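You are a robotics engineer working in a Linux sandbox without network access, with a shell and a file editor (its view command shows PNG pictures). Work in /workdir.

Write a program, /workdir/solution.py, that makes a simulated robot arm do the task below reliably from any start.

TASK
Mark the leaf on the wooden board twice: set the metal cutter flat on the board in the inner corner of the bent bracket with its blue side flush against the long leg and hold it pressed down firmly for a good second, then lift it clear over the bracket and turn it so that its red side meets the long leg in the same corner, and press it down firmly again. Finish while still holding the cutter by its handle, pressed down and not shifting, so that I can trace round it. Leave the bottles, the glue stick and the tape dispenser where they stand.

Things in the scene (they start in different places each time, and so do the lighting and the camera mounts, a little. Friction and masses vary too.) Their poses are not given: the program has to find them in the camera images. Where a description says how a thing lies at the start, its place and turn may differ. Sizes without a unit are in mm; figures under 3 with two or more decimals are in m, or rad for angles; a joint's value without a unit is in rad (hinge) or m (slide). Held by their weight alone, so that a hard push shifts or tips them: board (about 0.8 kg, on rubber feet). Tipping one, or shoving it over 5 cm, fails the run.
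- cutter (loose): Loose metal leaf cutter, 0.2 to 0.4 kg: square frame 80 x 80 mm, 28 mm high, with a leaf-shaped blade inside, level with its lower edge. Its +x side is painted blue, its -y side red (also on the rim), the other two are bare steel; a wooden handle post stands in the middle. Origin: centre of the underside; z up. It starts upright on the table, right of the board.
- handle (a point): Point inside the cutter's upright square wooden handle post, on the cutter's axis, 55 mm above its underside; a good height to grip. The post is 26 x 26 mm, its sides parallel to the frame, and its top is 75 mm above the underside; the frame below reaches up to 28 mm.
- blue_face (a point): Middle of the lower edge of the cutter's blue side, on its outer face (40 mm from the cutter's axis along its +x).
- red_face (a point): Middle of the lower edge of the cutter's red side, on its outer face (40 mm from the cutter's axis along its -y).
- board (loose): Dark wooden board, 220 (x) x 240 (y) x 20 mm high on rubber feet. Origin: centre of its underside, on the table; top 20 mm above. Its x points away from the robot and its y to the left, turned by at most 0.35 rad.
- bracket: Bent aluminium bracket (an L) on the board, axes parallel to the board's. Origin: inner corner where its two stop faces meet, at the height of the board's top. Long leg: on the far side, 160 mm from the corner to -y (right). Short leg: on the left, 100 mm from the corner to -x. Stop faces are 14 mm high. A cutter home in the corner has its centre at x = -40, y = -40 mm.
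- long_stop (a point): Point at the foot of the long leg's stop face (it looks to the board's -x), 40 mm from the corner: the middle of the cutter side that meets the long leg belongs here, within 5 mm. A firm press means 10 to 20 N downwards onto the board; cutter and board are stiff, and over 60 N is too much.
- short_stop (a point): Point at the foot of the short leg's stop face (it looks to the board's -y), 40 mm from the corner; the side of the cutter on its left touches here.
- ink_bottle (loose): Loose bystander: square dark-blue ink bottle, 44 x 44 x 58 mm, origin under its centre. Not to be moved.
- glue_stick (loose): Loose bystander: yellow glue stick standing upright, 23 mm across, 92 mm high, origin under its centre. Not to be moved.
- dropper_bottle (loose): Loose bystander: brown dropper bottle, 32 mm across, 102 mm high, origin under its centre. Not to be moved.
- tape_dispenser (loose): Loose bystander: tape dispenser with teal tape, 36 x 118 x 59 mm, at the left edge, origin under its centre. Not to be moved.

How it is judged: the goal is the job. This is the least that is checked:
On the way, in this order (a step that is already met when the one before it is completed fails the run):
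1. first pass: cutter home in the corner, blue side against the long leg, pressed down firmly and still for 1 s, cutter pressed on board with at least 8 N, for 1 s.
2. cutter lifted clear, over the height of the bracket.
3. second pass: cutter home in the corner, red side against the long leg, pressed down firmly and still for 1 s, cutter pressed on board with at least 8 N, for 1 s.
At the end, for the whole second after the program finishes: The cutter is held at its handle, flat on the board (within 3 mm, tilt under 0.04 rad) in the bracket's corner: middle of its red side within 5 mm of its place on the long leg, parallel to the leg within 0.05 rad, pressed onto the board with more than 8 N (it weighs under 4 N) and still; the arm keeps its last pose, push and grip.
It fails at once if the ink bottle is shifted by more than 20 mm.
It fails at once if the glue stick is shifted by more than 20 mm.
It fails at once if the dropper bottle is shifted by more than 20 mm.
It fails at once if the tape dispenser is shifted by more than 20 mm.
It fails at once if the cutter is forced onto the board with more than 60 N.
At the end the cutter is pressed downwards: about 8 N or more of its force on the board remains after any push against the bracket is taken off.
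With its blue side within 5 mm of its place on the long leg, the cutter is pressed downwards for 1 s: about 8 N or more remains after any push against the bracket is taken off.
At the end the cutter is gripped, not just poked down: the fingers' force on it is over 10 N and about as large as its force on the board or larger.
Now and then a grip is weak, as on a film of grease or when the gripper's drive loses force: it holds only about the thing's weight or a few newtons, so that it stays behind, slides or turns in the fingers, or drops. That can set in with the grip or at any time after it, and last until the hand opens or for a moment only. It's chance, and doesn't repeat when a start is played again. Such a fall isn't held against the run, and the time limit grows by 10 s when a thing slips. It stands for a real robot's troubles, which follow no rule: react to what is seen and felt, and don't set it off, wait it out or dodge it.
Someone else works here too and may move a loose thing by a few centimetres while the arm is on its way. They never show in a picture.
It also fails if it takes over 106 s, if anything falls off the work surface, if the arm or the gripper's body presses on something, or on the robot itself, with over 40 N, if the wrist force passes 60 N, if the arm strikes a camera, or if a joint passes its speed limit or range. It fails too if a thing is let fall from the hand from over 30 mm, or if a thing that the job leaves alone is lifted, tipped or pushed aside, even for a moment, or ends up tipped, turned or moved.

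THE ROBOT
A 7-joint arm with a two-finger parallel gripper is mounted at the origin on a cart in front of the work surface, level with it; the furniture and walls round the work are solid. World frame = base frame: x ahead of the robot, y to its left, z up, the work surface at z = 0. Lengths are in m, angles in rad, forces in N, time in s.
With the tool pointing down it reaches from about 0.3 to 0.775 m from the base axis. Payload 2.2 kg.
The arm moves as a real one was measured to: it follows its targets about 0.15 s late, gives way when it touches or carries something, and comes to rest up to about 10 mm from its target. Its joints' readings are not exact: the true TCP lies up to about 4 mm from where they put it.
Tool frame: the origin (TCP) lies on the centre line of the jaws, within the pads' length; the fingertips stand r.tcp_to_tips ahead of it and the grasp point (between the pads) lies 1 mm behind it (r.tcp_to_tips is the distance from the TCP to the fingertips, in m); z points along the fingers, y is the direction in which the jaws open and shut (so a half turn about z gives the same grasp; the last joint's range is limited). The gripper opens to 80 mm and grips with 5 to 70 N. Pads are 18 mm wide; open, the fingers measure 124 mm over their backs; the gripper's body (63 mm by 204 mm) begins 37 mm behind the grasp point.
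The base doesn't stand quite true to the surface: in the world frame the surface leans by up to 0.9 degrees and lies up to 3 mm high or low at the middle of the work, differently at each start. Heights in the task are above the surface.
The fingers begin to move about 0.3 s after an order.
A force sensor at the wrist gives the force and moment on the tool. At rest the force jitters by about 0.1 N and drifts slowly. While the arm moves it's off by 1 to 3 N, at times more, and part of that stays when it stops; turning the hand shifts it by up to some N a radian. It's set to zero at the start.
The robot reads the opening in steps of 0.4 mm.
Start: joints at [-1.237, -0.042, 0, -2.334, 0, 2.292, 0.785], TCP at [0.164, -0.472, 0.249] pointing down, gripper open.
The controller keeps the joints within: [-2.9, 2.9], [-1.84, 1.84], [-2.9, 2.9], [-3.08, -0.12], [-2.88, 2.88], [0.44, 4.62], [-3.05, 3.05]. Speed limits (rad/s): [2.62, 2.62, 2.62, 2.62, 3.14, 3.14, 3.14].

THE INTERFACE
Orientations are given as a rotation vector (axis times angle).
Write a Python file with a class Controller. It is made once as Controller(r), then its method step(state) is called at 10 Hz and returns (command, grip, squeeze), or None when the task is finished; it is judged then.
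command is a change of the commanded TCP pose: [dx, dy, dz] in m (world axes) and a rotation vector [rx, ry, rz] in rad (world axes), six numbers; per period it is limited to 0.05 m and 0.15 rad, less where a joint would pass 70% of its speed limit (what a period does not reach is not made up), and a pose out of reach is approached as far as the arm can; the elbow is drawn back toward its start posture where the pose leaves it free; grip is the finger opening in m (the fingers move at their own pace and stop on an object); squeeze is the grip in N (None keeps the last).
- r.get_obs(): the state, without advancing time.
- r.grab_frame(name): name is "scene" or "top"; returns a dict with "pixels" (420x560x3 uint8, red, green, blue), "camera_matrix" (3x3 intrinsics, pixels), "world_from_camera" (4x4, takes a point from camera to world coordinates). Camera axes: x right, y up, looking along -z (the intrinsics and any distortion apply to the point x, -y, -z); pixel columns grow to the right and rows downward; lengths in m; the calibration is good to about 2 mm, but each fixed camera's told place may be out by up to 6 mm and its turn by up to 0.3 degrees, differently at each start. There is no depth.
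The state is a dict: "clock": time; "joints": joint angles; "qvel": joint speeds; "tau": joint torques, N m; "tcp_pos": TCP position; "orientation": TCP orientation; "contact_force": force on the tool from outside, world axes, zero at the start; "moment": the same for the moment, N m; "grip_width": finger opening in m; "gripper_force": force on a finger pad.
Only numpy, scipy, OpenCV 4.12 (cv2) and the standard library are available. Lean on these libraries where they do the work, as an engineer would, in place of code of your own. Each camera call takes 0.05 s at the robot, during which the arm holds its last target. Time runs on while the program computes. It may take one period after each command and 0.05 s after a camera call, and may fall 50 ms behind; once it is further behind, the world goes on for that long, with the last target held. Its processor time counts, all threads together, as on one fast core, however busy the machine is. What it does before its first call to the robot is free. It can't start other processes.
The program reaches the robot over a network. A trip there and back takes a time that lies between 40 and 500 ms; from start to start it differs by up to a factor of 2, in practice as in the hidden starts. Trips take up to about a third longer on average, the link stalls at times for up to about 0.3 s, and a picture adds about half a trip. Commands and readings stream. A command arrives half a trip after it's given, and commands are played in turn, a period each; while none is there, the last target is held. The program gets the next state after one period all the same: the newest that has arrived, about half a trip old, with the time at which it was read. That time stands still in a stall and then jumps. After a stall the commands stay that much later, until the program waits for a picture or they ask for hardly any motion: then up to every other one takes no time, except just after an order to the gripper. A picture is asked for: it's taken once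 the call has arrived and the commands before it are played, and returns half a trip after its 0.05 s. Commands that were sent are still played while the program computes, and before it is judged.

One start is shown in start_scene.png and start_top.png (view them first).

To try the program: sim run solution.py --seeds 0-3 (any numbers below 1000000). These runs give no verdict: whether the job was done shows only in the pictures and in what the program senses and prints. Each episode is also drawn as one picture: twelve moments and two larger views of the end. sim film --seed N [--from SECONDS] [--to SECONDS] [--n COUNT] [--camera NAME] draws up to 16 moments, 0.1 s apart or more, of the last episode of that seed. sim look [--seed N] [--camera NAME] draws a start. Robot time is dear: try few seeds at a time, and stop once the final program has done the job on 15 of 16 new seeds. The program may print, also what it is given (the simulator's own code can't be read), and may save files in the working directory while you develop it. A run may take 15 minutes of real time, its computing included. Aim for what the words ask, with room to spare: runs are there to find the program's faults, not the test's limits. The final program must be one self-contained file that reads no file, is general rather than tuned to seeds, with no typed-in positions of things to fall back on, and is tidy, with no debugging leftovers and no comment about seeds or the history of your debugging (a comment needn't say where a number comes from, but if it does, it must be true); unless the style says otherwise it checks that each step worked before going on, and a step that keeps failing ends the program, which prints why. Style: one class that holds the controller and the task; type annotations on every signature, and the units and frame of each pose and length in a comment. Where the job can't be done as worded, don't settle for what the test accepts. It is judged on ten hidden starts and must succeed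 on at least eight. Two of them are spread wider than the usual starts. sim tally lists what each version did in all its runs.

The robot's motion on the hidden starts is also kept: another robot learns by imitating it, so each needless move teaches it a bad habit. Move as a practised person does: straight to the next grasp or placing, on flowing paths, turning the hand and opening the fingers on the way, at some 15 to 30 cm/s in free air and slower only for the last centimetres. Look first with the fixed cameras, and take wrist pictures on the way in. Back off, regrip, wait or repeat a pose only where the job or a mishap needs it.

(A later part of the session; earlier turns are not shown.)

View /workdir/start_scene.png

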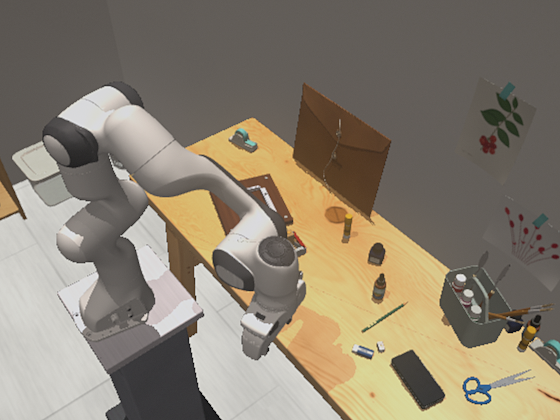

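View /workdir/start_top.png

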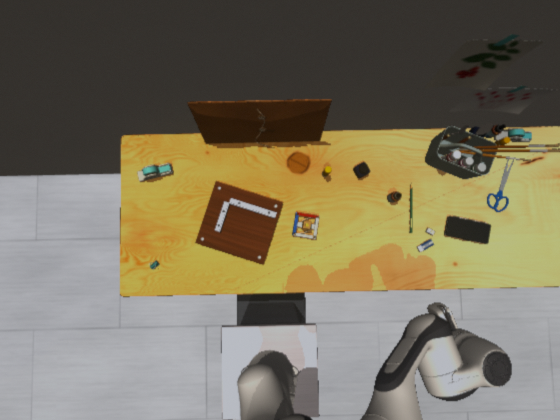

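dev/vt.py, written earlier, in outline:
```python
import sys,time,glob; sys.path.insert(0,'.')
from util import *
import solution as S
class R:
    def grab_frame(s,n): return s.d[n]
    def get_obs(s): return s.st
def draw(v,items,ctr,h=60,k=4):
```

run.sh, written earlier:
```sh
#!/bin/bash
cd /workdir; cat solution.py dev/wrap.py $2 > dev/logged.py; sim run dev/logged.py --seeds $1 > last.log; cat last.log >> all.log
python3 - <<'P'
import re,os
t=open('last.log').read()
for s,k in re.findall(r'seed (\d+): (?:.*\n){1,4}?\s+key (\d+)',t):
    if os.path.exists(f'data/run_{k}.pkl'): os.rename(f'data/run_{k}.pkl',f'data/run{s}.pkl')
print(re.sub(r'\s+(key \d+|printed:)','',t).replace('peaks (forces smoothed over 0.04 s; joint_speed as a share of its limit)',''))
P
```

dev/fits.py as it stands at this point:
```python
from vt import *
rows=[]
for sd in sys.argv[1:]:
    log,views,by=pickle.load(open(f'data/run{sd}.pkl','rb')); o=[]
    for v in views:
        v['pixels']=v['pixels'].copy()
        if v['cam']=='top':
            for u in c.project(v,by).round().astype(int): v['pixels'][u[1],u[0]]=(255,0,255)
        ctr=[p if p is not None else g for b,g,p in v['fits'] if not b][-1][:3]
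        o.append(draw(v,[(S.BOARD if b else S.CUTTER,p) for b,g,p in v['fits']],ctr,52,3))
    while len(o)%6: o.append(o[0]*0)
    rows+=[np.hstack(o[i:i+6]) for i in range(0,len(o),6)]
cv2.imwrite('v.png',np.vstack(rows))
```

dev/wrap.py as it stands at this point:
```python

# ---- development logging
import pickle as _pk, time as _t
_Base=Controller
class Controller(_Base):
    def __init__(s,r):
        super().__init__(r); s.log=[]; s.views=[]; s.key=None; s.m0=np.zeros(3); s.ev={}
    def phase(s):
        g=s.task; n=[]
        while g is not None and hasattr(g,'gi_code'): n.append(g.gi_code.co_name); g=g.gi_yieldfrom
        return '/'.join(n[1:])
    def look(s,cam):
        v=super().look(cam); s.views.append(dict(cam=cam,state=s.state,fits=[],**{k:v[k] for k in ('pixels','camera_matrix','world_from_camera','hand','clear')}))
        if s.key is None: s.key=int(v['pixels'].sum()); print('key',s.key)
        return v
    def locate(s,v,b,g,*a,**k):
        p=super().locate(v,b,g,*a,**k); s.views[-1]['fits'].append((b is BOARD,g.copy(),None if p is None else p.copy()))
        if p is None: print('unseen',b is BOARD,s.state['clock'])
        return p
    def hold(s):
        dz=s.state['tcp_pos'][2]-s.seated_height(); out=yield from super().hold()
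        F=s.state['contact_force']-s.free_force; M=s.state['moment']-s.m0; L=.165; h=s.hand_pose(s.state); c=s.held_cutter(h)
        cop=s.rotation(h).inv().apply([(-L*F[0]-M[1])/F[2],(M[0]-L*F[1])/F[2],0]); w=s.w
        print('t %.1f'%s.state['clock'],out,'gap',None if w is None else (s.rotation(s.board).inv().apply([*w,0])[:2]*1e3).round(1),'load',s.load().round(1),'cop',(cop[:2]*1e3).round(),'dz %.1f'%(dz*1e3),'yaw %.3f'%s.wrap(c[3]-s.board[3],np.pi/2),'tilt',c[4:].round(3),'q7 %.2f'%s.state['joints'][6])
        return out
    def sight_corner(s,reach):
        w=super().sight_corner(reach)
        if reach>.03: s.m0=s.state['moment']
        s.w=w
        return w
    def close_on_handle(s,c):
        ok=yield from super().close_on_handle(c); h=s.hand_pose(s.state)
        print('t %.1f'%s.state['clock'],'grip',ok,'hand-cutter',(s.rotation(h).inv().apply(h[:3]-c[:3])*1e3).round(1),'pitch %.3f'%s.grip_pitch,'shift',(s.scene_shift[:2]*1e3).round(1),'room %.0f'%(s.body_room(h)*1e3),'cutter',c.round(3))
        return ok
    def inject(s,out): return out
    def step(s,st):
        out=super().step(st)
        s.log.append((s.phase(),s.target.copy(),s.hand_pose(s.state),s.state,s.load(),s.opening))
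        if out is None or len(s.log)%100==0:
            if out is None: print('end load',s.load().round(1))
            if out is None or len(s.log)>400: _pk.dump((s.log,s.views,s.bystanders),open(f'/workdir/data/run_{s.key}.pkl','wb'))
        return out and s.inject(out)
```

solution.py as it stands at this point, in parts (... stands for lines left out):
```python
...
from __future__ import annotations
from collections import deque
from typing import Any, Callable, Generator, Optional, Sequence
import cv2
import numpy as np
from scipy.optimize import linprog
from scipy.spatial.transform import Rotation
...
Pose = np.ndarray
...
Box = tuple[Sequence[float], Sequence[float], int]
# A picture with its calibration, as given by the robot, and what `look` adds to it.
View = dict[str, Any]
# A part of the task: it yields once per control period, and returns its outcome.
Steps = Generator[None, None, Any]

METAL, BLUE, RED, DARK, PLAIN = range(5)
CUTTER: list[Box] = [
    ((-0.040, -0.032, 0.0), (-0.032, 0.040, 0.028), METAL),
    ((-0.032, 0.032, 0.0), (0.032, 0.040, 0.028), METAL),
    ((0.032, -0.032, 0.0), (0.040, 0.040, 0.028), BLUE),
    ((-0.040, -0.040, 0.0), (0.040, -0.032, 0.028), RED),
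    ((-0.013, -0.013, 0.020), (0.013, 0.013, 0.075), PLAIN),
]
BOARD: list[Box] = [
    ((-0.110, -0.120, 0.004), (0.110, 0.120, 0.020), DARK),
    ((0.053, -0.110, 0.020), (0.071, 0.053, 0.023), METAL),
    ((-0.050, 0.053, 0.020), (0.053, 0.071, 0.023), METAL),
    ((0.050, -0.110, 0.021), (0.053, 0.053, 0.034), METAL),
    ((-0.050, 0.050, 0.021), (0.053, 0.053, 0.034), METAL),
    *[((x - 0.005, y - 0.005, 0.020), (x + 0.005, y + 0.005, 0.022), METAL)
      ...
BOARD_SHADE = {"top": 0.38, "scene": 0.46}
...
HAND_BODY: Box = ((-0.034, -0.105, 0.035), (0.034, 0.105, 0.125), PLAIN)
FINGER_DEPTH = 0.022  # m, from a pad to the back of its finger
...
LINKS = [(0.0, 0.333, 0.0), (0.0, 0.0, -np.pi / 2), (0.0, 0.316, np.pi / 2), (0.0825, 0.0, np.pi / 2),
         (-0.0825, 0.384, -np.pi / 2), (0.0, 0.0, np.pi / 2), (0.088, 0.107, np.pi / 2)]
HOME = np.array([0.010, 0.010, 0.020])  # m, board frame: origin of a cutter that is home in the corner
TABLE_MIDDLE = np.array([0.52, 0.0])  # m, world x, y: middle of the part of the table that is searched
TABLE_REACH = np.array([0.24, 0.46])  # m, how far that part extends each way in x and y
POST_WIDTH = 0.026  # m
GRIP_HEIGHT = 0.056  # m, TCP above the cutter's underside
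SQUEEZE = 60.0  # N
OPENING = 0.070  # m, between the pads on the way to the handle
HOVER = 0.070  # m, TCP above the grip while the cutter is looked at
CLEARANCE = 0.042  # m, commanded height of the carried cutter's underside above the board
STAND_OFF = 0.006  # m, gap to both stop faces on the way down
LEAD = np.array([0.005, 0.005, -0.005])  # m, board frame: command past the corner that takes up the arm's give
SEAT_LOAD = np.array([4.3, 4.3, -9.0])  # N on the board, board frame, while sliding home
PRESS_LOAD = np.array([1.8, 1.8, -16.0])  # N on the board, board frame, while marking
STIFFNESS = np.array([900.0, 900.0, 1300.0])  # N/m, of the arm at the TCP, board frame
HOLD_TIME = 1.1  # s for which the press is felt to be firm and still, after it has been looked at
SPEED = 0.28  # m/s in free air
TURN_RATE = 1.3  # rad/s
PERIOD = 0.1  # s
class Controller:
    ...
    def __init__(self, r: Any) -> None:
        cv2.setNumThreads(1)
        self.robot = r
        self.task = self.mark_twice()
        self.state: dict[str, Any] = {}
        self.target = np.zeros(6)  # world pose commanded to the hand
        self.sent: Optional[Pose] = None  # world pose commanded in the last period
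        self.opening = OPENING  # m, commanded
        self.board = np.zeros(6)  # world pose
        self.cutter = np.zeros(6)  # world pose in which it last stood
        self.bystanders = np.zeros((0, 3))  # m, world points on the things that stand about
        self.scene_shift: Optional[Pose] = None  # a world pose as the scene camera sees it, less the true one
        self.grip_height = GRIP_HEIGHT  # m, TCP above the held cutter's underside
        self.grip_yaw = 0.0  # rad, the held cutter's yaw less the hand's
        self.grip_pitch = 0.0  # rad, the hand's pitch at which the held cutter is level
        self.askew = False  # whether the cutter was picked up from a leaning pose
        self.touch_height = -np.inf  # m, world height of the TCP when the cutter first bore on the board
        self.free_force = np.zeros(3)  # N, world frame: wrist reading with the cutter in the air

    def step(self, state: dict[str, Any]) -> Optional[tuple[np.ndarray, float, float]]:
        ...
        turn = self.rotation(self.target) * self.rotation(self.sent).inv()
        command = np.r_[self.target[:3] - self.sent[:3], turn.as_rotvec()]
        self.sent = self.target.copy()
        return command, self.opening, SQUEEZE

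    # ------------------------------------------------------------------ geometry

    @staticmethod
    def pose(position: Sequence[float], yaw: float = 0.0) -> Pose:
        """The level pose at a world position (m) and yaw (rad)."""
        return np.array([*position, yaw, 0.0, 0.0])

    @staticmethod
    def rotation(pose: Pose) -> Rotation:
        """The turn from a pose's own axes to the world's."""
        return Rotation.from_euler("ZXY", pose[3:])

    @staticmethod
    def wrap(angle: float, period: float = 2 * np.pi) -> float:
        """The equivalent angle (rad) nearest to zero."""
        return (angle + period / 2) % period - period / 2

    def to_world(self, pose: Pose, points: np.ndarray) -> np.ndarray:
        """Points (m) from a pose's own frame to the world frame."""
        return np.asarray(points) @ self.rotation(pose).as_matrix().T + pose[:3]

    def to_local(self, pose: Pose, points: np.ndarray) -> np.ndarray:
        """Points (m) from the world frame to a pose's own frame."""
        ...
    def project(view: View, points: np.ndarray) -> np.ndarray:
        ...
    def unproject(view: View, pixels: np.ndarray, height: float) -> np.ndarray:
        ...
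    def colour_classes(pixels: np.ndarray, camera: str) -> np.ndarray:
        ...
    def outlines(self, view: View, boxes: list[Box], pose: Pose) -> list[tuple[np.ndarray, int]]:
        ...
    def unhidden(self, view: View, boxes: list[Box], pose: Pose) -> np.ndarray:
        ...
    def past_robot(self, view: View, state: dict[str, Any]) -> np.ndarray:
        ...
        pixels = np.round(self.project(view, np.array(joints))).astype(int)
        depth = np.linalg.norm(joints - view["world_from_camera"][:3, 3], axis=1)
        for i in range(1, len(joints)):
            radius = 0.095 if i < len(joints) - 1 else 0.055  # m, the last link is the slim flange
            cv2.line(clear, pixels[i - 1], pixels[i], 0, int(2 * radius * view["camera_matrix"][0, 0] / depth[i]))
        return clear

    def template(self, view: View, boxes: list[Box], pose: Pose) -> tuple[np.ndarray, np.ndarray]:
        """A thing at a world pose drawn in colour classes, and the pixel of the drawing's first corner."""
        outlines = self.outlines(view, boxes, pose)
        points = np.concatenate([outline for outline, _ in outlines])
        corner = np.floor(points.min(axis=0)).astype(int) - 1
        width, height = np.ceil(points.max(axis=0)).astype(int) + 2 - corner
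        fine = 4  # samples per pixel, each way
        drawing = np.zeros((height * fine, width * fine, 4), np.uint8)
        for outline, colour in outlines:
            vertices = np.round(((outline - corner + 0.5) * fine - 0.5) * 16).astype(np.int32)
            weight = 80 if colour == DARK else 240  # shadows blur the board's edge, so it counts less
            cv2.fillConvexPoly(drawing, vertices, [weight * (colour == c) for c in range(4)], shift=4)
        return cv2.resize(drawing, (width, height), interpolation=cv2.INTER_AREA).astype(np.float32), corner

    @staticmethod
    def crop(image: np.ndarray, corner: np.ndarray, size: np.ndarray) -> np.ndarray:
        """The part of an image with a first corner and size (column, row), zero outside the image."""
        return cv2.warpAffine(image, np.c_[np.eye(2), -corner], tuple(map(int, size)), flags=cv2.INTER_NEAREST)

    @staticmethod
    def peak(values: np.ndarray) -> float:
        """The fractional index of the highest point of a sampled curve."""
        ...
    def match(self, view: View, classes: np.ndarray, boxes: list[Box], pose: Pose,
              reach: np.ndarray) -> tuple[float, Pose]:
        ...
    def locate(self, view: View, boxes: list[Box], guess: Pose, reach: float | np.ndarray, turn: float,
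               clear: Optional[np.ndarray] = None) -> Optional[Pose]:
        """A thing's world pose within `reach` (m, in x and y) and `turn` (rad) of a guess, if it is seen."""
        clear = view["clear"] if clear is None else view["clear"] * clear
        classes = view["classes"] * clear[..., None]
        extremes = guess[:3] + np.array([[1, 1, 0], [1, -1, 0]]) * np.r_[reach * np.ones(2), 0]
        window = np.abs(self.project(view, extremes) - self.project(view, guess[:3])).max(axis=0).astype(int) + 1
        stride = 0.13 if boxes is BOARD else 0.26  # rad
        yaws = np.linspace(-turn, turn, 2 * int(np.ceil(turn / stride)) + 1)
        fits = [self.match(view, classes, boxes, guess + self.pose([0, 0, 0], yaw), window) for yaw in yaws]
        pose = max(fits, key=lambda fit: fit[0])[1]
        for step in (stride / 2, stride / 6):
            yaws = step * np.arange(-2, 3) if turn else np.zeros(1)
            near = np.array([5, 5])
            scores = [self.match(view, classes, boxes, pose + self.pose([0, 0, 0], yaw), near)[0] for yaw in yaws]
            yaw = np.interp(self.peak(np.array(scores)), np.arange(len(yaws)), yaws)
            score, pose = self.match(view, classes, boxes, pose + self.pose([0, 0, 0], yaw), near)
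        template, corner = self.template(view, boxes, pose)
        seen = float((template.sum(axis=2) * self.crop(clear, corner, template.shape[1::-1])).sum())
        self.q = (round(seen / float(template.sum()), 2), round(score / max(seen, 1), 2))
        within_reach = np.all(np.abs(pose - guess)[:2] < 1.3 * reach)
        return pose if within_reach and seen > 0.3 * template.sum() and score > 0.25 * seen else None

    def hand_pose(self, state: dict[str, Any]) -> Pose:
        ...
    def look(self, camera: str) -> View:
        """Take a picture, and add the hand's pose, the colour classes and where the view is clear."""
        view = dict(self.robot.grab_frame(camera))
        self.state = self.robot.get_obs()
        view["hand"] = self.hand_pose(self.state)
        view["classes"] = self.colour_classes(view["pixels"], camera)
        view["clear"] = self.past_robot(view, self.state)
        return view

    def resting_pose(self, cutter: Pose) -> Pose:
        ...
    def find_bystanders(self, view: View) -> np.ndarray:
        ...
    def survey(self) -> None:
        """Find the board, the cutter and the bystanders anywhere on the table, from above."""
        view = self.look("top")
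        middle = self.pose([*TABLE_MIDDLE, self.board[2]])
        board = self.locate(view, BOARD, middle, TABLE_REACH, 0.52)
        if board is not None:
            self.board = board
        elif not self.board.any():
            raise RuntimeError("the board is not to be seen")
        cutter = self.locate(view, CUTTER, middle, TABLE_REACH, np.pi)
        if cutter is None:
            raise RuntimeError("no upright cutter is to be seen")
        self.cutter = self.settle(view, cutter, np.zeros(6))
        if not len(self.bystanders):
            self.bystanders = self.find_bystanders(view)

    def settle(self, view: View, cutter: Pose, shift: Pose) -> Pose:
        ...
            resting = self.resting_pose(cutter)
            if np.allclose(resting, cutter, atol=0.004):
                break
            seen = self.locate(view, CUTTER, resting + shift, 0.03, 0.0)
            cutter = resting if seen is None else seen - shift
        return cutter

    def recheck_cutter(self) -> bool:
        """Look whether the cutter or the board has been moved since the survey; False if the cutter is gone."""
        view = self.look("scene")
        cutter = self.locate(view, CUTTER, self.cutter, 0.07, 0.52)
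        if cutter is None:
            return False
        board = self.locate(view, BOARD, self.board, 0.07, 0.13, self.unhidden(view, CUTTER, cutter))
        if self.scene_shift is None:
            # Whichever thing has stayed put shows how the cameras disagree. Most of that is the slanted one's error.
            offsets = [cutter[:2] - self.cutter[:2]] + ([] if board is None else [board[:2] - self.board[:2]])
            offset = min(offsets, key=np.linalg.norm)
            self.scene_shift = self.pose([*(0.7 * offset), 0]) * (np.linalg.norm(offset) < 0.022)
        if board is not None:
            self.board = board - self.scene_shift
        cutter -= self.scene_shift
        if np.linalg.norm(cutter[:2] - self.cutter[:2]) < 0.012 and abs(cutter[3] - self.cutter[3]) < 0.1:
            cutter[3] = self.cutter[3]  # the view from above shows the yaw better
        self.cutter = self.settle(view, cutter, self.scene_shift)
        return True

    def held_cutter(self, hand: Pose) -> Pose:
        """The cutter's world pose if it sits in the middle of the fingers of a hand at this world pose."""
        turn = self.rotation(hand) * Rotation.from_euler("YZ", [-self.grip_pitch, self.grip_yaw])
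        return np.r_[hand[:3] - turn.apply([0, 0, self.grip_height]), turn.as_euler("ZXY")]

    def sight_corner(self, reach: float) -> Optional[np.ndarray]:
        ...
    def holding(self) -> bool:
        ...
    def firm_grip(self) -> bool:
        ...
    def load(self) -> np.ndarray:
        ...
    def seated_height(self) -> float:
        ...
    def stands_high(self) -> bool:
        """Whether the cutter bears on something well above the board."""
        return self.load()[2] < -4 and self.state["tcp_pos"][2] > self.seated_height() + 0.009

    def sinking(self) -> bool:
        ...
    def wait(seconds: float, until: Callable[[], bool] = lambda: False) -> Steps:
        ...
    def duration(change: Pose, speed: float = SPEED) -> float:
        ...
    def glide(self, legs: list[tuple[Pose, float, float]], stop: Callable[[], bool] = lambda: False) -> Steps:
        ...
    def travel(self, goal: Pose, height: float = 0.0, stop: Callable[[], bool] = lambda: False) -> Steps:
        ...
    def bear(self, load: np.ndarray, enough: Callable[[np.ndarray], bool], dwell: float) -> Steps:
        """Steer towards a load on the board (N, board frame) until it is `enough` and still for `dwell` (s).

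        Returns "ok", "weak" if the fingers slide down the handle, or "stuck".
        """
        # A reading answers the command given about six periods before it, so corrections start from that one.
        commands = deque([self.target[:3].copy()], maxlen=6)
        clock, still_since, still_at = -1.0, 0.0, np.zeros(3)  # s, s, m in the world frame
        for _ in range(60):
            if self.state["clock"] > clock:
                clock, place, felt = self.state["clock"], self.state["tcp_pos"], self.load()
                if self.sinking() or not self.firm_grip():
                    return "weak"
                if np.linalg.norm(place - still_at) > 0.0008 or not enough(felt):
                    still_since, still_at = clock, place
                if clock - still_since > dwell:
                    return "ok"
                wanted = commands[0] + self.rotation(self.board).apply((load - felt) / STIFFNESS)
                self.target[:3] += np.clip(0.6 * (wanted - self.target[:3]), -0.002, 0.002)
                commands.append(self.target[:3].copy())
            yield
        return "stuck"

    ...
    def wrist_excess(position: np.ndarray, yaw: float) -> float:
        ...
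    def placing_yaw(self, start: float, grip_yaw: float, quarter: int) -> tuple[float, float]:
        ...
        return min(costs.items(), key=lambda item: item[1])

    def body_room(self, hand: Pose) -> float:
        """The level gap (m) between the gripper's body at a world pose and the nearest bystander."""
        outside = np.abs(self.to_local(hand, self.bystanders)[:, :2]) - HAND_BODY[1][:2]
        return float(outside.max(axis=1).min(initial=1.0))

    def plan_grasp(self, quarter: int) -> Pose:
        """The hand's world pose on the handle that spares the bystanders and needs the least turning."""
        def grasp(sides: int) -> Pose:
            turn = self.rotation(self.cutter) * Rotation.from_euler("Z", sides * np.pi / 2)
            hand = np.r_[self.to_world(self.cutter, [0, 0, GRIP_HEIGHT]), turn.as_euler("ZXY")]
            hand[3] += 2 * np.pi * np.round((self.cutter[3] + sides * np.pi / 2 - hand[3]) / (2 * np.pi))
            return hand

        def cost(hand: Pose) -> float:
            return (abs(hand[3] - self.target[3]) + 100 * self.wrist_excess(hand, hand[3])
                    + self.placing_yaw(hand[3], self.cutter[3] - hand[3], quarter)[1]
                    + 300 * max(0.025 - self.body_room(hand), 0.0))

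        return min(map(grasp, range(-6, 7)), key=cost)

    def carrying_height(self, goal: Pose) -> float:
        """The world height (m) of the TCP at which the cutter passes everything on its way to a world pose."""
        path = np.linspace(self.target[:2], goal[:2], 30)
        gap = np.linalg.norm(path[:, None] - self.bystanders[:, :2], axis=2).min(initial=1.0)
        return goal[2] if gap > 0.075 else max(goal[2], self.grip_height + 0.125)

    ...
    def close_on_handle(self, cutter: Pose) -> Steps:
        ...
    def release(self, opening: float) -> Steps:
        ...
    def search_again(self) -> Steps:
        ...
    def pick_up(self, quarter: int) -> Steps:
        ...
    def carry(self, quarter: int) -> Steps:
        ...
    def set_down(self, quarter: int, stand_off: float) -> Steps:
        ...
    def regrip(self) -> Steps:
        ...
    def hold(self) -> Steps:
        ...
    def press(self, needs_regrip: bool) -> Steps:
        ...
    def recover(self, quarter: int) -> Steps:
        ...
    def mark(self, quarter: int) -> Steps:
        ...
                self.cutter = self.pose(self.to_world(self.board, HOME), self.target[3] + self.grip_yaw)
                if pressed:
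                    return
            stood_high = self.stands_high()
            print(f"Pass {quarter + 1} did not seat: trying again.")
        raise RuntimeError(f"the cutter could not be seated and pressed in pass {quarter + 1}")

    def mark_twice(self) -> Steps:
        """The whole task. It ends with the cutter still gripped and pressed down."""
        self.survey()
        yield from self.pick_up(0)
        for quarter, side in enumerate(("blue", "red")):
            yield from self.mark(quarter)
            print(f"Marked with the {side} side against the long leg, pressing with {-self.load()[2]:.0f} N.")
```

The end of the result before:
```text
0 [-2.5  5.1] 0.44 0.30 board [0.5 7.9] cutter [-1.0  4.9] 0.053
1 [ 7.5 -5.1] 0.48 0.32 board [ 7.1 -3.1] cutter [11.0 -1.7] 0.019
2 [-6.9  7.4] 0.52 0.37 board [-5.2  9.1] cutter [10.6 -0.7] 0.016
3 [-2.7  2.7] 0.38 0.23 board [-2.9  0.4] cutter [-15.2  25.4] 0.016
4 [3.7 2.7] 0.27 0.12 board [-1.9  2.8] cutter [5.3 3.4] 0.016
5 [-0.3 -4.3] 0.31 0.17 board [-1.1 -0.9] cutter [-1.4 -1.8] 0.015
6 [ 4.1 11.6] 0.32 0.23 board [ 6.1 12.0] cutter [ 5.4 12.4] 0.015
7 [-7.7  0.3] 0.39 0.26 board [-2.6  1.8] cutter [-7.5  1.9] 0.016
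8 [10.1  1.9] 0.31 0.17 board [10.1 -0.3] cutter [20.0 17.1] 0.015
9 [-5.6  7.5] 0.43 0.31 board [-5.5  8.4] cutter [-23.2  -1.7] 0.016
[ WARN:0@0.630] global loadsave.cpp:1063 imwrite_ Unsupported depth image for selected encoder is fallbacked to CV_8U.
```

```bash
cd /workdir; cat > dev/ed.py <<'E'
class Ed:
    def __init__(s): s.s=open('/workdir/solution.py').read()
    def rep(s,a,b):
        assert s.s.count(a)==1,a
        s.s=s.s.replace(a,b)
    def body(s,a,b,t): s.s=s.s[:s.s.index(a)]+t+s.s[s.s.index(b):]
    def save(s): open('/workdir/solution.py','w').write(s.s)
E
cat > dev/bias.py <<'E'
from vt import *
G=[]
for sd in range(10):
    log,views,by=pickle.load(open(f'data/run{sd}.pkl','rb')); o=[]
    for i,v in enumerate(views):
        if v['cam']!='scene' or v['state']['grip_width']>.03: continue
        v['classes']=c.colour_classes(v['pixels'],'scene'); v['clear']=c.past_robot(v,v['state'])
        gk=[g for k,g,p in v['fits'] if not k][0]; gb=[p for k,g,p in v['fits'] if k][0]
        k=c.locate(v,S.CUTTER,gk,.025,0.); q=c.q
        b=c.locate(v,S.BOARD,gb,.015,.03,c.unhidden(v,S.CUTTER,k))
        w=c.to_world(b,S.HOME)-k[:3]; R=c.rotation(b).inv()
        if k[2]-b[2]>.035: pred=v['hand'][:3]+w
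        else:
            g=np.r_[R.apply(w)[:2],R.apply(pred-v['hand'][:3])[:2]]*1e3; G.append(g); o+=[g,q]
    print(sd,*o)
print(np.mean(G,0),np.std(G,0))
E
python3 dev/bias.py | tail -1
python3 - <<'E'
import sys; sys.path.insert(0,'dev')
from ed import Ed
e=Ed()
e.body("    def template(","    @staticmethod\n    def crop",'''    def template(self, view: View, boxes: list[Box], pose: Pose) -> tuple[np.ndarray, np.ndarray]:
        """A thing at a world pose drawn in colour classes, and the pixel of the drawing's first corner."""
        shapes = [(outline, np.arange(4) == colour) for outline, colour in self.outlines(view, boxes, pose)]
        if boxes is CUTTER and view["camera"] == "scene":
            # The hand hides the far sides, so the near edge is pinned by a strip below it that must not match.
            shapes = [(outline + [0, 2.5], -1.0 * weights) for outline, weights in shapes] + shapes
        points = np.concatenate([outline for outline, _ in shapes])
        corner = np.floor(points.min(axis=0)).astype(int) - 1
        width, height = np.ceil(points.max(axis=0)).astype(int) + 2 - corner
        fine = 4  # samples per pixel, each way
        drawing = np.zeros((height * fine, width * fine, 4), np.float32)
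        for outline, weights in shapes:
            vertices = np.round(((outline - corner + 0.5) * fine - 0.5) * 16).astype(np.int32)
            cv2.fillConvexPoly(drawing, vertices, (weights * CLASS_WEIGHTS).tolist(), shift=4)
        return cv2.resize(drawing, (width, height), interpolation=cv2.INTER_AREA), corner

''')
e.rep("CUTTER: list[Box]","CLASS_WEIGHTS = np.array([1.0, 1.0, 1.0, 0.33])  # shadows blur the dark board's edge, so it counts less\nCUTTER: list[Box]")
e.rep('''        seen = float((template.sum(axis=2) * self.crop(clear, corner, template.shape[1::-1])).sum())
        self.q = (round(seen / float(template.sum()), 2), round(score / max(seen, 1), 2))
''','''        weights = np.abs(template).sum(axis=2)
        seen = float((weights * self.crop(clear, corner, weights.shape[::-1])).sum())
        self.q = (round(seen / float(weights.sum()), 2), round(score / max(seen, 1), 2))
''')
e.rep("seen > 0.3 * template.sum()","seen > 0.3 * weights.sum()")
e.rep("view = dict(self.robot.grab_frame(camera))","view = dict(self.robot.grab_frame(camera), camera=camera)")
e.save()
E
sed -i "s/v\['classes'\]=c.col/v['camera']='scene'; v['classes']=c.col/" dev/bias.py; python3 dev/bias.py; python3 dev/vt.py | grep -e scene -e hover
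```

```text
[-2.4 -2.2 -1.5 -1.6] [0.9 1.6 1.7 2.4]
0 [0.2 3.0 2.0 2.6] (0.66, 0.78) [-0.2 -0.8  0.5 -1.0] (0.79, 0.76) [-0.4  1.5 -0.4  1.5] (0.79, 0.77)
1 [-1.0  0.3 -0.5 -1.4] (0.79, 0.85) [ 1.0  0.4  1.2 -0.3] (0.83, 0.86)
2 [ 0.0 -0.1  1.1  4.5] (0.75, 0.86) [-0.5  1.5 -0.8  1.4] (0.82, 0.76)
3 [-1.4  0.5  2.0  2.8] (0.94, 0.8) [-2.0 -1.9 -0.2 -1.2] (0.86, 0.81)
4 [-0.7 -0.2 -1.2 -2.0] (0.73, 0.78) [-1.9 -1.2 -2.6 -1.0] (0.83, 0.73)
5 [-0.1  1.7  3.9  5.9] (0.8, 0.84) [-0.8 -1.2 -0.5  0.1] (0.89, 0.78)
6 [-0.6 -0.1  0.5 -0.5] (0.81, 0.77) [ 0.6 -0.1  0.8  0.0] (0.7, 0.8)
7 [-1.2 -0.5  1.5  3.5] (0.73, 0.62) [-2.4 -2.4 -1.6 -0.2] (0.83, 0.73)
8 [-0.6 -1.5  3.4 -1.2] (0.82, 0.82) [ 0.2 -0.7  1.1 -1.3] (0.84, 0.76)
9 [ 0.6  0.9 -1.5 -1.6] (0.69, 0.76) [ 0.3 -1.1  0.3 -1.6] (0.84, 0.87)
[-0.5 -0.1  0.4  0.4] [0.9 1.3 1.6 2.2]
      scene None (0.28, 0.29) [-3.4  5.5  0.0 12.8] (0.49, 0.53)
      scene [ 6.8 -2.7  0.0 -5.9] (0.79, 0.78) None (0.06, 0.88)
      scene [-4.7 10.7  0.0 -3.7] (0.83, 0.8) None (0.0, 0.0)
      scene [-1.9  1.6  0.0  4.3] (0.52, 0.74) [-4.7  4.0  0.0 -6.4] (0.53, 0.85)
      scene [-2.4  2.3  0.0 11.1] (0.9, 0.55) [  3.4   4.5   0.0 -14.9] (0.63, 0.66)
      scene [-1.2 -0.6  0.0  2.9] (0.61, 0.65) [-1.0 -2.8  0.0  1.8] (1.0, 0.67)
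      scene [ 5.4 11.1  0.0 -0.1] (0.66, 0.56) [  3.1  11.8   0.0 -40.9] (0.6, 0.64)
      scene None (0.13, 0.46) None (0.07, 0.73)
      scene None (0.29, 0.45) [10.2  3.9  0.0 39.8] (0.99, 0.63)
      scene [-6.7  8.2  0.0  2.1] (0.6, 0.71) [-6.9  7.1  0.0 50.8] (0.46, 0.74)
      scene [8.5 6.3 0.0 1.2] (0.51, 0.51) None (0.04, 0.64)
      scene None (0.12, 0.25) [-3.9 -0.5 -0.0  7.3] (0.63, 0.73)
hover [ 562.8 -156.0  129.7 -139.8] [ 565.2 -151.4    0.0 -117.8] (1.0, 0.6) [ 461.7  154.0    0.0 -348.5] (0.95, 0.74) [ 191.6 -261.7  -20.0] 0.28106260299682617
```

```bash
cd /workdir; python3 - <<'E'
import sys; sys.path.insert(0,'dev')
from ed import Ed
e=Ed()
e.rep("STAND_OFF = 0.006","STAND_OFF = 0.007")
e.rep("[4.3, 4.3, -9.0]","[4.4, 4.4, -8.0]")
e.rep("        self.scene_shift: Opt","        self.overview: View = {}  # the latest picture from above\n        self.scene_shift: Opt")
e.rep("self.askew = False  # whether the cutter was picked up from a leaning pose","self.askew = False  # whether the cutter may sit crooked or low in the fingers")
e.rep('''        view = self.look("top")
''','''        view = self.overview = self.look("top")
''')
e.body("    def recheck_cutter(","    def held_cutter(",'''    def compare_cameras(self, view: View) -> Pose:
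        """How far (m, world x, y) the scene camera is out, from the table's grain as both cameras see it."""
        cell, cells = 0.003, 9  # m; the greatest shift, in cells
        grid = np.mgrid[-0.24:0.24:cell, -0.27:0.27:cell, 0:1].reshape(3, 160, -1).transpose(1, 2, 0)
        grid += [TABLE_MIDDLE[0], self.cutter[1], 0]

        def grain(source: View) -> np.ndarray:
            pixels = self.project(source, grid).astype(np.float32)
            shade = np.log(cv2.remap(source["pixels"], pixels, None, cv2.INTER_LINEAR) + np.float32(10))
            shade = shade[..., 1] - shade[..., 0] / 2
            detail = cv2.GaussianBlur(shade, (0, 0), 0.8) - cv2.GaussianBlur(shade, (0, 0), 2.5)
            clear = source["clear"] * self.unhidden(source, BOARD, self.board)
            clear *= self.unhidden(source, CUTTER, self.cutter)
            return np.tanh(detail / 0.01) * cv2.remap(clear, pixels, None, cv2.INTER_NEAREST)

        scores = cv2.matchTemplate(grain(view), grain(self.overview)[cells:-cells, cells:-cells], cv2.TM_CCOEFF_NORMED)
        _, score, _, (column, row) = cv2.minMaxLoc(scores)
        offset = (np.array([self.peak(scores[:, column]), self.peak(scores[row])]) - cells) * cell
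        # The slanted camera is the less exact, so most of the disagreement is put down to it.
        return self.pose([*(0.7 * offset), 0]) if score > 0.12 else np.zeros(6)

    def recheck_cutter(self, reach: float) -> bool:
        """Look where the loose cutter lies now, within `reach` (m) of where it was; False if it is not there."""
        view = self.look("scene")
        if self.scene_shift is None:
            self.scene_shift = self.compare_cameras(view)
        seen = self.locate(view, CUTTER, self.cutter + self.scene_shift, reach, 7 * reach)
        if seen is None:
            return False
        cutter = seen - self.scene_shift
        if np.linalg.norm(cutter[:2] - self.cutter[:2]) < 0.012 and abs(cutter[3] - self.cutter[3]) < 0.1:
            cutter[3] = self.cutter[3]  # this view shows the yaw less well than it was known
        self.cutter = self.settle(view, cutter, self.scene_shift)
        return True

''')
e.rep("self.seated_height() + 0.009","self.seated_height() + 0.011")
e.rep("> 0.0008 or not","> 0.0006 or not")
e.rep("np.clip(0.6 * (wanted","np.clip(0.5 * (wanted")
e.body("    def plan_grasp(","    def carrying_height(",'''    def grasp_pose(self, grip_yaw: float) -> Pose:
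        """The hand's world pose on the loose cutter's handle, with the cutter turned by `grip_yaw` (rad) in it."""
        turn = self.rotation(self.cutter) * Rotation.from_euler("Z", -grip_yaw)
        hand = np.r_[self.to_world(self.cutter, [0, 0, GRIP_HEIGHT]), turn.as_euler("ZXY")]
        yaw = self.cutter[3] - grip_yaw
        hand[3] = yaw + self.wrap(hand[3] - yaw)
        return hand

    def plan_grasp(self, quarter: int) -> Pose:
        """The hand's world pose on the handle that spares the bystanders and needs the least turning."""
        def cost(hand: Pose) -> float:
            return (abs(hand[3] - self.target[3]) + 100 * self.wrist_excess(hand, hand[3])
                    + self.placing_yaw(hand[3], self.cutter[3] - hand[3], quarter)[1]
                    + 300 * max(0.025 - self.body_room(hand), 0.0))

        return min((self.grasp_pose(sides * np.pi / 2) for sides in range(-6, 7)), key=cost)

''')
e.body("    def close_on_handle(","    def mark_twice(",'''    def close_on_handle(self) -> Steps:
        """Grip the loose cutter and note how it sits in the hand; False if it is missed."""
        for _ in range(3):
            self.opening = 0.0
            yield from self.wait(0.5)
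            yield from self.wait(1.6, lambda: self.firm_grip() or self.state["grip_width"] < 0.02)
            if self.firm_grip():
                hand = self.hand_pose(self.state)
                axis = self.rotation(hand).inv().apply(self.rotation(self.cutter).apply([0, 0, 1]))
                self.grip_pitch = -np.arctan2(axis[0], axis[2])
                self.grip_yaw = np.round((self.cutter[3] - hand[3]) / (np.pi / 2)) * np.pi / 2
                self.grip_height = self.to_local(self.cutter, hand[:3])[2]
                self.askew = not self.is_level(self.cutter)
                return True
            if not self.holding():
                break
            print("The grip is weak: gripping again.")
            yield from self.release(REGRIP_OPENING)
        return False

    def release(self, opening: float) -> Steps:
        """Open the fingers to a width (m) and wait until they are off the handle."""
        self.opening = opening
        yield from self.wait(2.0, lambda: self.state["grip_width"] > POST_WIDTH + 0.008)

    def search_again(self) -> Steps:
        """Swing the arm aside, so that the top camera sees where the cutter has got to."""
        self.opening = OPENING
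        bearing = np.arctan2(self.cutter[1], self.cutter[0])
        bearing -= np.copysign(0.85, bearing + 0.1)
        yaw = np.clip(self.target[3], bearing - 1.5, bearing + 3.0)
        aside = self.pose([0.42 * np.cos(bearing), 0.42 * np.sin(bearing), 0.19], yaw)
        yield from self.travel(aside, aside[2])
        yield from self.wait(0.2)
        self.survey()

    def descend_to_handle(self, grasp: Pose) -> Steps:
        """Lower the open hand to a world pose on the handle; False if it meets something on the way."""
        goal = grasp + self.pose([0, 0, 0.008 if self.body_room(grasp) < 0.01 else 0.0])
        # On the way down the joints' friction leaves the hand about 5 mm short of its reach.
        goal[:2] *= 1 + 0.005 / np.linalg.norm(goal[:2])
        down = self.pose(self.rotation(goal).apply([0, 0, goal[2] - self.target[2]]))
        over = goal - self.target - down
        aligning = self.duration(over)
        self.free_force = self.state["contact_force"]
        return (yield from self.glide([(over, 0.0, aligning), (down, max(aligning - 0.4, 0.0), 0.9)],
                                      lambda: self.load()[2] < -8))

    def pick_up(self, quarter: int) -> Steps:
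        """Take the cutter by its handle, in a grip that suits the passes from `quarter` on."""
        for attempt in range(4):
            self.opening = OPENING
            above = self.plan_grasp(quarter)
            above[:3] = self.to_world(above, [0, 0, HOVER])
            yield from self.travel(above, above[2])
            seen = self.recheck_cutter(0.07)
            if seen and (yield from self.descend_to_handle(self.plan_grasp(quarter))):
                if (yield from self.close_on_handle()):
                    return
            print("Missed the handle." if seen else "The cutter is not where it was.")
            yield from self.release(OPENING)
            if attempt > 0 or not seen:
                yield from self.search_again()
        raise RuntimeError("the cutter's handle could not be gripped")

    def near_stand(self, hand: Pose) -> bool:
        """Whether a hand at this world pose is still over where the cutter last stood, and hardly turned."""
        cutter = self.held_cutter(hand)
        return np.linalg.norm(cutter[:2] - self.cutter[:2]) < 0.03 and abs(self.wrap(cutter[3] - self.cutter[3])) < 0.2

    def recover(self, quarter: int) -> Steps:
        """Pick up a cutter that has left the fingers."""
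        print("The cutter is not in the hand: fetching it.")
        hand = self.hand_pose(self.state)
        if not self.near_stand(hand):
            self.cutter = self.resting_pose(self.held_cutter(hand))
            if not self.is_level(self.cutter):
                yield from self.search_again()
        yield from self.pick_up(quarter)

    def carry(self, quarter: int) -> Steps:
        """Lift the cutter clear and bring it over the corner, turned for its pass; False if the grip fails."""
        def grip_fails() -> bool:
            self.askew = self.askew or not self.firm_grip()
            return not self.holding() or (not self.firm_grip() and self.near_stand(self.target))

        yaw, _ = self.placing_yaw(self.target[3], self.grip_yaw, quarter)
        above = self.to_world(self.board, HOME + [-STAND_OFF, -STAND_OFF, self.grip_height + CLEARANCE])
        goal = np.r_[above, yaw, 0.0, self.grip_pitch]
        if (yield from self.travel(goal, self.carrying_height(goal), grip_fails)):
            return not (yield from self.wait(0.2, lambda: not self.holding()))
        # Either the cutter is sliding out, or it hangs by a weak grip and is put back for a fresh one.
        if not (yield from self.wait(0.6, lambda: self.firm_grip() or not self.holding())):
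            print("The grip is weak: putting the cutter back.")
            if (yield from self.travel(self.grasp_pose(self.grip_yaw), stop=lambda: not self.holding())):
                yield from self.regrip()
        return False

    def meets_stop(self) -> bool:
        """Whether the cutter is pushing on a stop face already, or has left the hand."""
        return self.load()[:2].max() > 5 or not self.holding()

    def set_down(self, quarter: int, stand_off: float) -> Steps:
        """Lower the cutter `stand_off` (m) from the stops and slide it towards them; False if it lands high."""
        way = self.sight_corner(0.06)
        hand = self.hand_pose(self.state)
        if way is None:
            print("The corner is not to be seen: going by feel.")
            way = (self.to_world(self.board, HOME) - self.held_cutter(hand)[:3])[:2]
            stand_off = WIDE_STAND_OFF
        self.free_force = self.state["contact_force"]
        from_board = self.rotation(self.board).apply
        inwards = self.pose(from_board([stand_off + LEAD[0], stand_off + LEAD[1], 0]))
        over = self.pose([*(hand[:2] + way - self.target[:2]), 0] - from_board([stand_off, stand_off, 0]),
                         self.placing_yaw(self.target[3], self.grip_yaw, quarter)[0] - self.target[3])
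        gently = self.pose([0, 0, -0.014])
        down = self.pose([0, 0, self.seated_height() + LEAD[2] - self.target[2]]) - gently
        aligning = self.duration(over, 0.1)
        start = max(aligning - 0.4, 0.0)
        legs = [(over, 0.0, aligning), (down, start, 0.9), (gently, start + 0.4, 1.2), (inwards, start + 0.9, 0.9)]
        yield from self.glide(legs, lambda: self.stands_high() or self.meets_stop())
        return not self.stands_high()

    def regrip(self) -> Steps:
        """Let go of the standing cutter and grip it afresh in the right place; False if that fails."""
        hand = self.hand_pose(self.state)
        self.cutter = self.pose([*hand[:2], self.cutter[2]], hand[3] + self.grip_yaw)
        self.opening = REGRIP_OPENING
        yield from self.glide([(self.pose(hand[:3] - self.target[:3]), 0.0, 0.4)])
        yield from self.release(REGRIP_OPENING)
        if not self.recheck_cutter(0.025) or not self.is_level(self.cutter):
            return False
        grasp = self.grasp_pose(self.grip_yaw)
        grasp[2] += 0.004 * (grasp[2] > hand[2] + 0.002)  # friction leaves a rising hand low
        yield from self.travel(grasp)
        return (yield from self.close_on_handle())

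    def hold(self) -> Steps:
        """See that the pressed cutter is home, and keep it pressed; return as `bear` does, or "off"."""
        self.board[2] += self.state["tcp_pos"][2] - self.seated_height()
        way = self.sight_corner(0.015)
        if way is not None and self.rotation(self.board).inv().apply([*way, 0])[:2].max() > 0.0045:
            return "off"
        return (yield from self.bear(PRESS_LOAD, lambda felt: 11.5 < -felt[2] < 20, HOLD_TIME))

    def press(self, quarter: int) -> Steps:
        """Seat the cutter against both stops and hold it pressed down; return whether that worked."""
        for _ in range(4):
            if not self.holding():
                break
            self.cutter = self.pose(self.to_world(self.board, HOME), self.target[3] + self.grip_yaw)
            if self.askew:
                print("The cutter has shifted in the fingers: gripping again.")
                if not (yield from self.regrip()):
                    break
                home = self.to_world(self.board, HOME + LEAD) - self.cutter[:3] + self.state["tcp_pos"]
                yaw, _ = self.placing_yaw(self.target[3], self.grip_yaw, quarter)
                way = np.r_[home, yaw, 0.0, self.grip_pitch] - self.target
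                yield from self.glide([(way, 0.0, self.duration(way, 0.025))], self.meets_stop)
            self.touch_height = -np.inf
            outcome = yield from self.bear(SEAT_LOAD, lambda felt: min(felt[0], felt[1], -felt[2]) > 3.0, 0.25)
            if self.stands_high():
                break
            if outcome == "ok":
                outcome = yield from self.bear(PRESS_LOAD, lambda felt: -felt[2] > 12, 0.05)
            if outcome == "ok":
                outcome = yield from self.hold()
            if outcome != "weak":
                return outcome == "ok"
            self.askew = True
        return False

    def mark(self, quarter: int) -> Steps:
        """Make the pass with the cutter turned by `quarter` quarter turns from the board: 0 blue, 1 red."""
        stood_high = False
        for _ in range(6):
            if not self.holding():
                yield from self.recover(quarter)
            if not (yield from self.carry(quarter)):
                continue
            wary = stood_high or self.askew
            landed = yield from self.set_down(quarter, WIDE_STAND_OFF if wary else STAND_OFF)
            # Landing high although well clear of the bracket means that the cutter hangs low in the fingers.
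            self.askew = self.askew or (wary and not landed)
            if (landed or wary) and (yield from self.press(quarter)):
                return
            stood_high = self.stands_high()
            print(f"Pass {quarter + 1} did not seat: trying again.")
        raise RuntimeError(f"the cutter could not be seated and pressed in pass {quarter + 1}")

''')
e.rep("HOVER = ","REGRIP_OPENING = 0.046  # m, between the pads for a fresh grip\nHOVER = ")
e.rep("LEAD = np","WIDE_STAND_OFF = 0.018  # m, the same gap when the cutter's place in the fingers is in doubt\nLEAD = np")
e.rep("    def to_world(",'''    @staticmethod
    def is_level(pose: Pose) -> bool:
        """Whether a thing at a world pose stands upright."""
        return np.abs(pose[4:]).max() < 0.05

    def to_world(''')
e.save()
w=open('dev/wrap.py').read()
w=w.replace("def close_on_handle(s,c):\n        ok=yield from super().close_on_handle(c);","def close_on_handle(s):\n        c=s.cutter; ok=yield from super().close_on_handle();")
open('dev/wrap.py','w').write(w)
E
cat > dev/inj.py <<'E'

_Logged=Controller
import os as _os
class Controller(_Logged):
    """Test faults: (phase substring, nth entry, delay in periods, kind)."""
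    def inject(s,out):
        if not hasattr(s,'plan'):
            L=open('/workdir/dev/faults.txt').read().split('\n'); s.plan=eval(L[0]); open('/workdir/dev/faults.txt','w').write('\n'.join(L[1:]))
            s.n=0; s.was=False; s.k=0; s.on=0; print('FAULT',s.plan)
        ph,nth,delay,kind=s.plan; now=ph in s.phase()
        if now and not s.was: s.n+=1; s.k=0
        s.was=now; s.k+=1
        if now and s.n==nth and s.k==delay: s.on=1; print('fault at',s.state['clock'])
        if s.on:
            s.on+=1
            if out[1]>0: s.on=0
            elif kind=='weak': return out[0],out[1],5.
            elif kind=='drop' and s.on<6: return out[0],.032,out[2]
        return out
E
cat > dev/faults.txt <<'E'
('carry',1,14,'drop')
('carry',2,10,'drop')
('press',2,14,'weak')
('carry',1,17,'drop')
('set_down',1,1,'drop')
('carry',2,2,'weak')
E
dev/run.sh 0-5 dev/inj.py | grep -v -e Marked -e drawn
```

```text
seed 0: ran (27.29 s, 0.94 s of it while the program computed)
  : {'wrist_N': 17.0, 'joint_speed': 0.39}
    FAULT ('carry', 1, 17, 'drop')
    t 5.6 grip True hand-cutter [-1.  -2.  56.6] pitch 0.017 shift [-1.8  3.5] room 77 cutter [ 0.567 -0.155  0.    -0.152  0.     0.   ]
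    fault at 7.2083
    The cutter is not in the hand: fetching it.
    t 11.1 grip True hand-cutter [ 0.4 -2.6 56.8] pitch 0.015 shift [-1.8  3.5] room 145 cutter [ 0.462  0.152  0.02  -0.309  0.     0.   ]
    t 17.4 ok gap [-0.2  0.2] load [  2.3   2.6 -15.5] cop [-18.  -0.] dz -0.1 yaw 0.008 tilt [-0.006  0.001] q7 1.44
    t 25.7 ok gap [ 0.  -0.5] load [  3.5   2.3 -15.6] cop [  9. -20.] dz 0.4 yaw -0.006 tilt [-0.     0.006] q7 -0.07
    end load [  3.5   2.3 -15.6]
seed 1: ran (34.56 s, 1.18 s of it while the program computed)
  : {'wrist_N': 13.54, 'joint_speed': 0.41}
    FAULT ('carry', 2, 10, 'drop')
    t 4.9 grip True hand-cutter [-0.7 -1.5 56.9] pitch 0.013 shift [ 5.2 -3.6] room 166 cutter [ 0.376 -0.222  0.     1.524  0.     0.   ]
    t 12.9 ok gap [0.1 1.2] load [  2.2   2.6 -13.3] cop [-6. 18.] dz -1.4 yaw 0.003 tilt [-0.011  0.005] q7 2.49
    fault at 13.7667
    The cutter is not in the hand: fetching it.
    t 22.7 grip True hand-cutter [-1.5 -1.5 57.7] pitch 0.021 shift [ 5.2 -3.6] room 73 cutter [ 0.569  0.274  0.029  1.258 -0.022 -0.263]
    The cutter has shifted in the fingers: gripping again.
    t 29.1 grip True hand-cutter [-7.1 -7.7 59. ] pitch 0.012 shift [ 5.2 -3.6] room 87 cutter [0.568 0.264 0.019 1.882 0.    0.   ]
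    t 33.0 ok gap [ 0.3 -0.2] load [  2.3   2.5 -15.4] cop [-2. 19.] dz -0.4 yaw 0.003 tilt [0.001 0.008] q7 0.92
    end load [  2.3   2.5 -15.4]
seed 2: ran (27.81 s, 1.06 s of it while the program computed)
  : {'wrist_N': 15.55, 'joint_speed': 0.39}; upsets: ['cutter was moved 19 mm at 2.4 s']
    FAULT ('press', 2, 14, 'weak')
    t 5.4 grip True hand-cutter [-1.1 -1.3 56.7] pitch 0.012 shift [-4.8  5.2] room 100 cutter [ 0.45  -0.137  0.     0.393  0.     0.   ]
    t 12.8 ok gap [ 0.5 -0.1] load [  3.5   3.1 -16.6] cop [-24.  20.] dz 5.2 yaw 0.013 tilt [-0.007  0.002] q7 1.30
    fault at 19.475
    t 19.8 weak gap [-0.3  0.8] load [ 1.8  1.5 -9.7] cop [-6.  7.] dz -0.7 yaw -0.004 tilt [0.001 0.005] q7 -0.22
    The cutter has shifted in the fingers: gripping again.
    t 22.3 grip True hand-cutter [-2.9  0.4 55.8] pitch 0.010 shift [-4.8  5.2] room 57 cutter [0.616 0.135 0.025 1.272 0.    0.   ]
    t 26.2 ok gap [-0.7 -0.6] load [  3.2   3.1 -15.7] cop [ 4. 33.] dz -0.1 yaw -0.005 tilt [0.005 0.005] q7 -0.25
    end load [  3.2   3.1 -15.7]
seed 3: ran (27.46 s, 0.91 s of it while the program computed)
  : {'wrist_N': 19.37, 'joint_speed': 0.41}; upsets: ['cutter was moved 25 mm at 1.7 s']
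    FAULT ('carry', 1, 14, 'drop')
    t 5.0 grip True hand-cutter [ 0.1 -1.  57.1] pitch 0.009 shift [-1.8  1.9] room 66 cutter [ 0.477 -0.272 -0.    -3.249  0.     0.   ]
    fault at 6.3167
    The cutter is not in the hand: fetching it.
    t 10.6 grip True hand-cutter [ 0.1 -1.6 57. ] pitch 0.014 shift [-1.8  1.9] room 122 cutter [ 0.5   -0.085  0.    -2.168  0.     0.   ]
    t 18.2 ok gap [-1.6  0.4] load [  2.    1.7 -14.3] cop [-17. -30.] dz 3.9 yaw -0.010 tilt [-0.01   0.003] q7 -0.42
    t 25.9 ok gap [-2.2 -2. ] load [  2.8   2.2 -15.3] cop [-13. -26.] dz 0.7 yaw -0.008 tilt [0.007 0.005] q7 -2.03
    end load [  2.8   2.2 -15.3]
seed 4: ran (28.5 s, 0.78 s of it while the program computed)
  : {'wrist_N': 16.69, 'joint_speed': 0.39}
    FAULT ('set_down', 1, 1, 'drop')
    t 5.2 grip True hand-cutter [-0.8 -0.5 57.1] pitch 0.016 shift [2.4 2. ] room 82 cutter [ 0.462 -0.329  0.    -0.646  0.     0.   ]
    fault at 8.9417
    Pass 1 did not seat: trying again.
    The cutter is not in the hand: fetching it.
    t 13.1 grip True hand-cutter [-0.5 -3.7 57.4] pitch 0.009 shift [2.4 2. ] room 126 cutter [ 0.592  0.214  0.02  -0.295  0.     0.   ]
    t 19.8 ok gap [0.1 1.9] load [  2.4   2.3 -14.6] cop [ -2. -32.] dz -0.2 yaw -0.008 tilt [-0.01  -0.001] q7 1.46
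    t 26.9 ok gap [-1.4  0.1] load [  2.1   1.7 -14.7] cop [  5. -11.] dz 0.0 yaw -0.015 tilt [-0.002  0.004] q7 -0.10
    end load [  2.1   1.7 -14.7]
seed 5: ran (27.35 s, 0.94 s of it while the program computed)
  : {'wrist_N': 25.96, 'joint_speed': 0.4}
    FAULT ('carry', 2, 2, 'weak')
    t 5.2 grip True hand-cutter [-1.2 -1.4 57.8] pitch 0.015 shift [-0.2 -3. ] room 57 cutter [ 0.483 -0.383  0.    -1.019  0.     0.   ]
    t 12.7 ok gap [-0.1  1.7] load [  2.3   2.4 -12. ] cop [14. 20.] dz 6.0 yaw -0.005 tilt [-0.01   0.004] q7 1.12
    fault at 12.85
    The grip is weak: putting the cutter back.
    t 17.2 grip True hand-cutter [-4.4 -3.1 55.7] pitch 0.013 shift [-0.2 -3. ] room 137 cutter [ 0.546  0.067  0.026 -0.14   0.     0.   ]
    t 25.7 ok gap [-0.3 -0.7] load [  2.6   2.3 -15.9] cop [ 14. -20.] dz 0.4 yaw -0.010 tilt [0.002 0.006] q7 -0.47
    end load [  2.6   2.3 -15.9]
6 run
```

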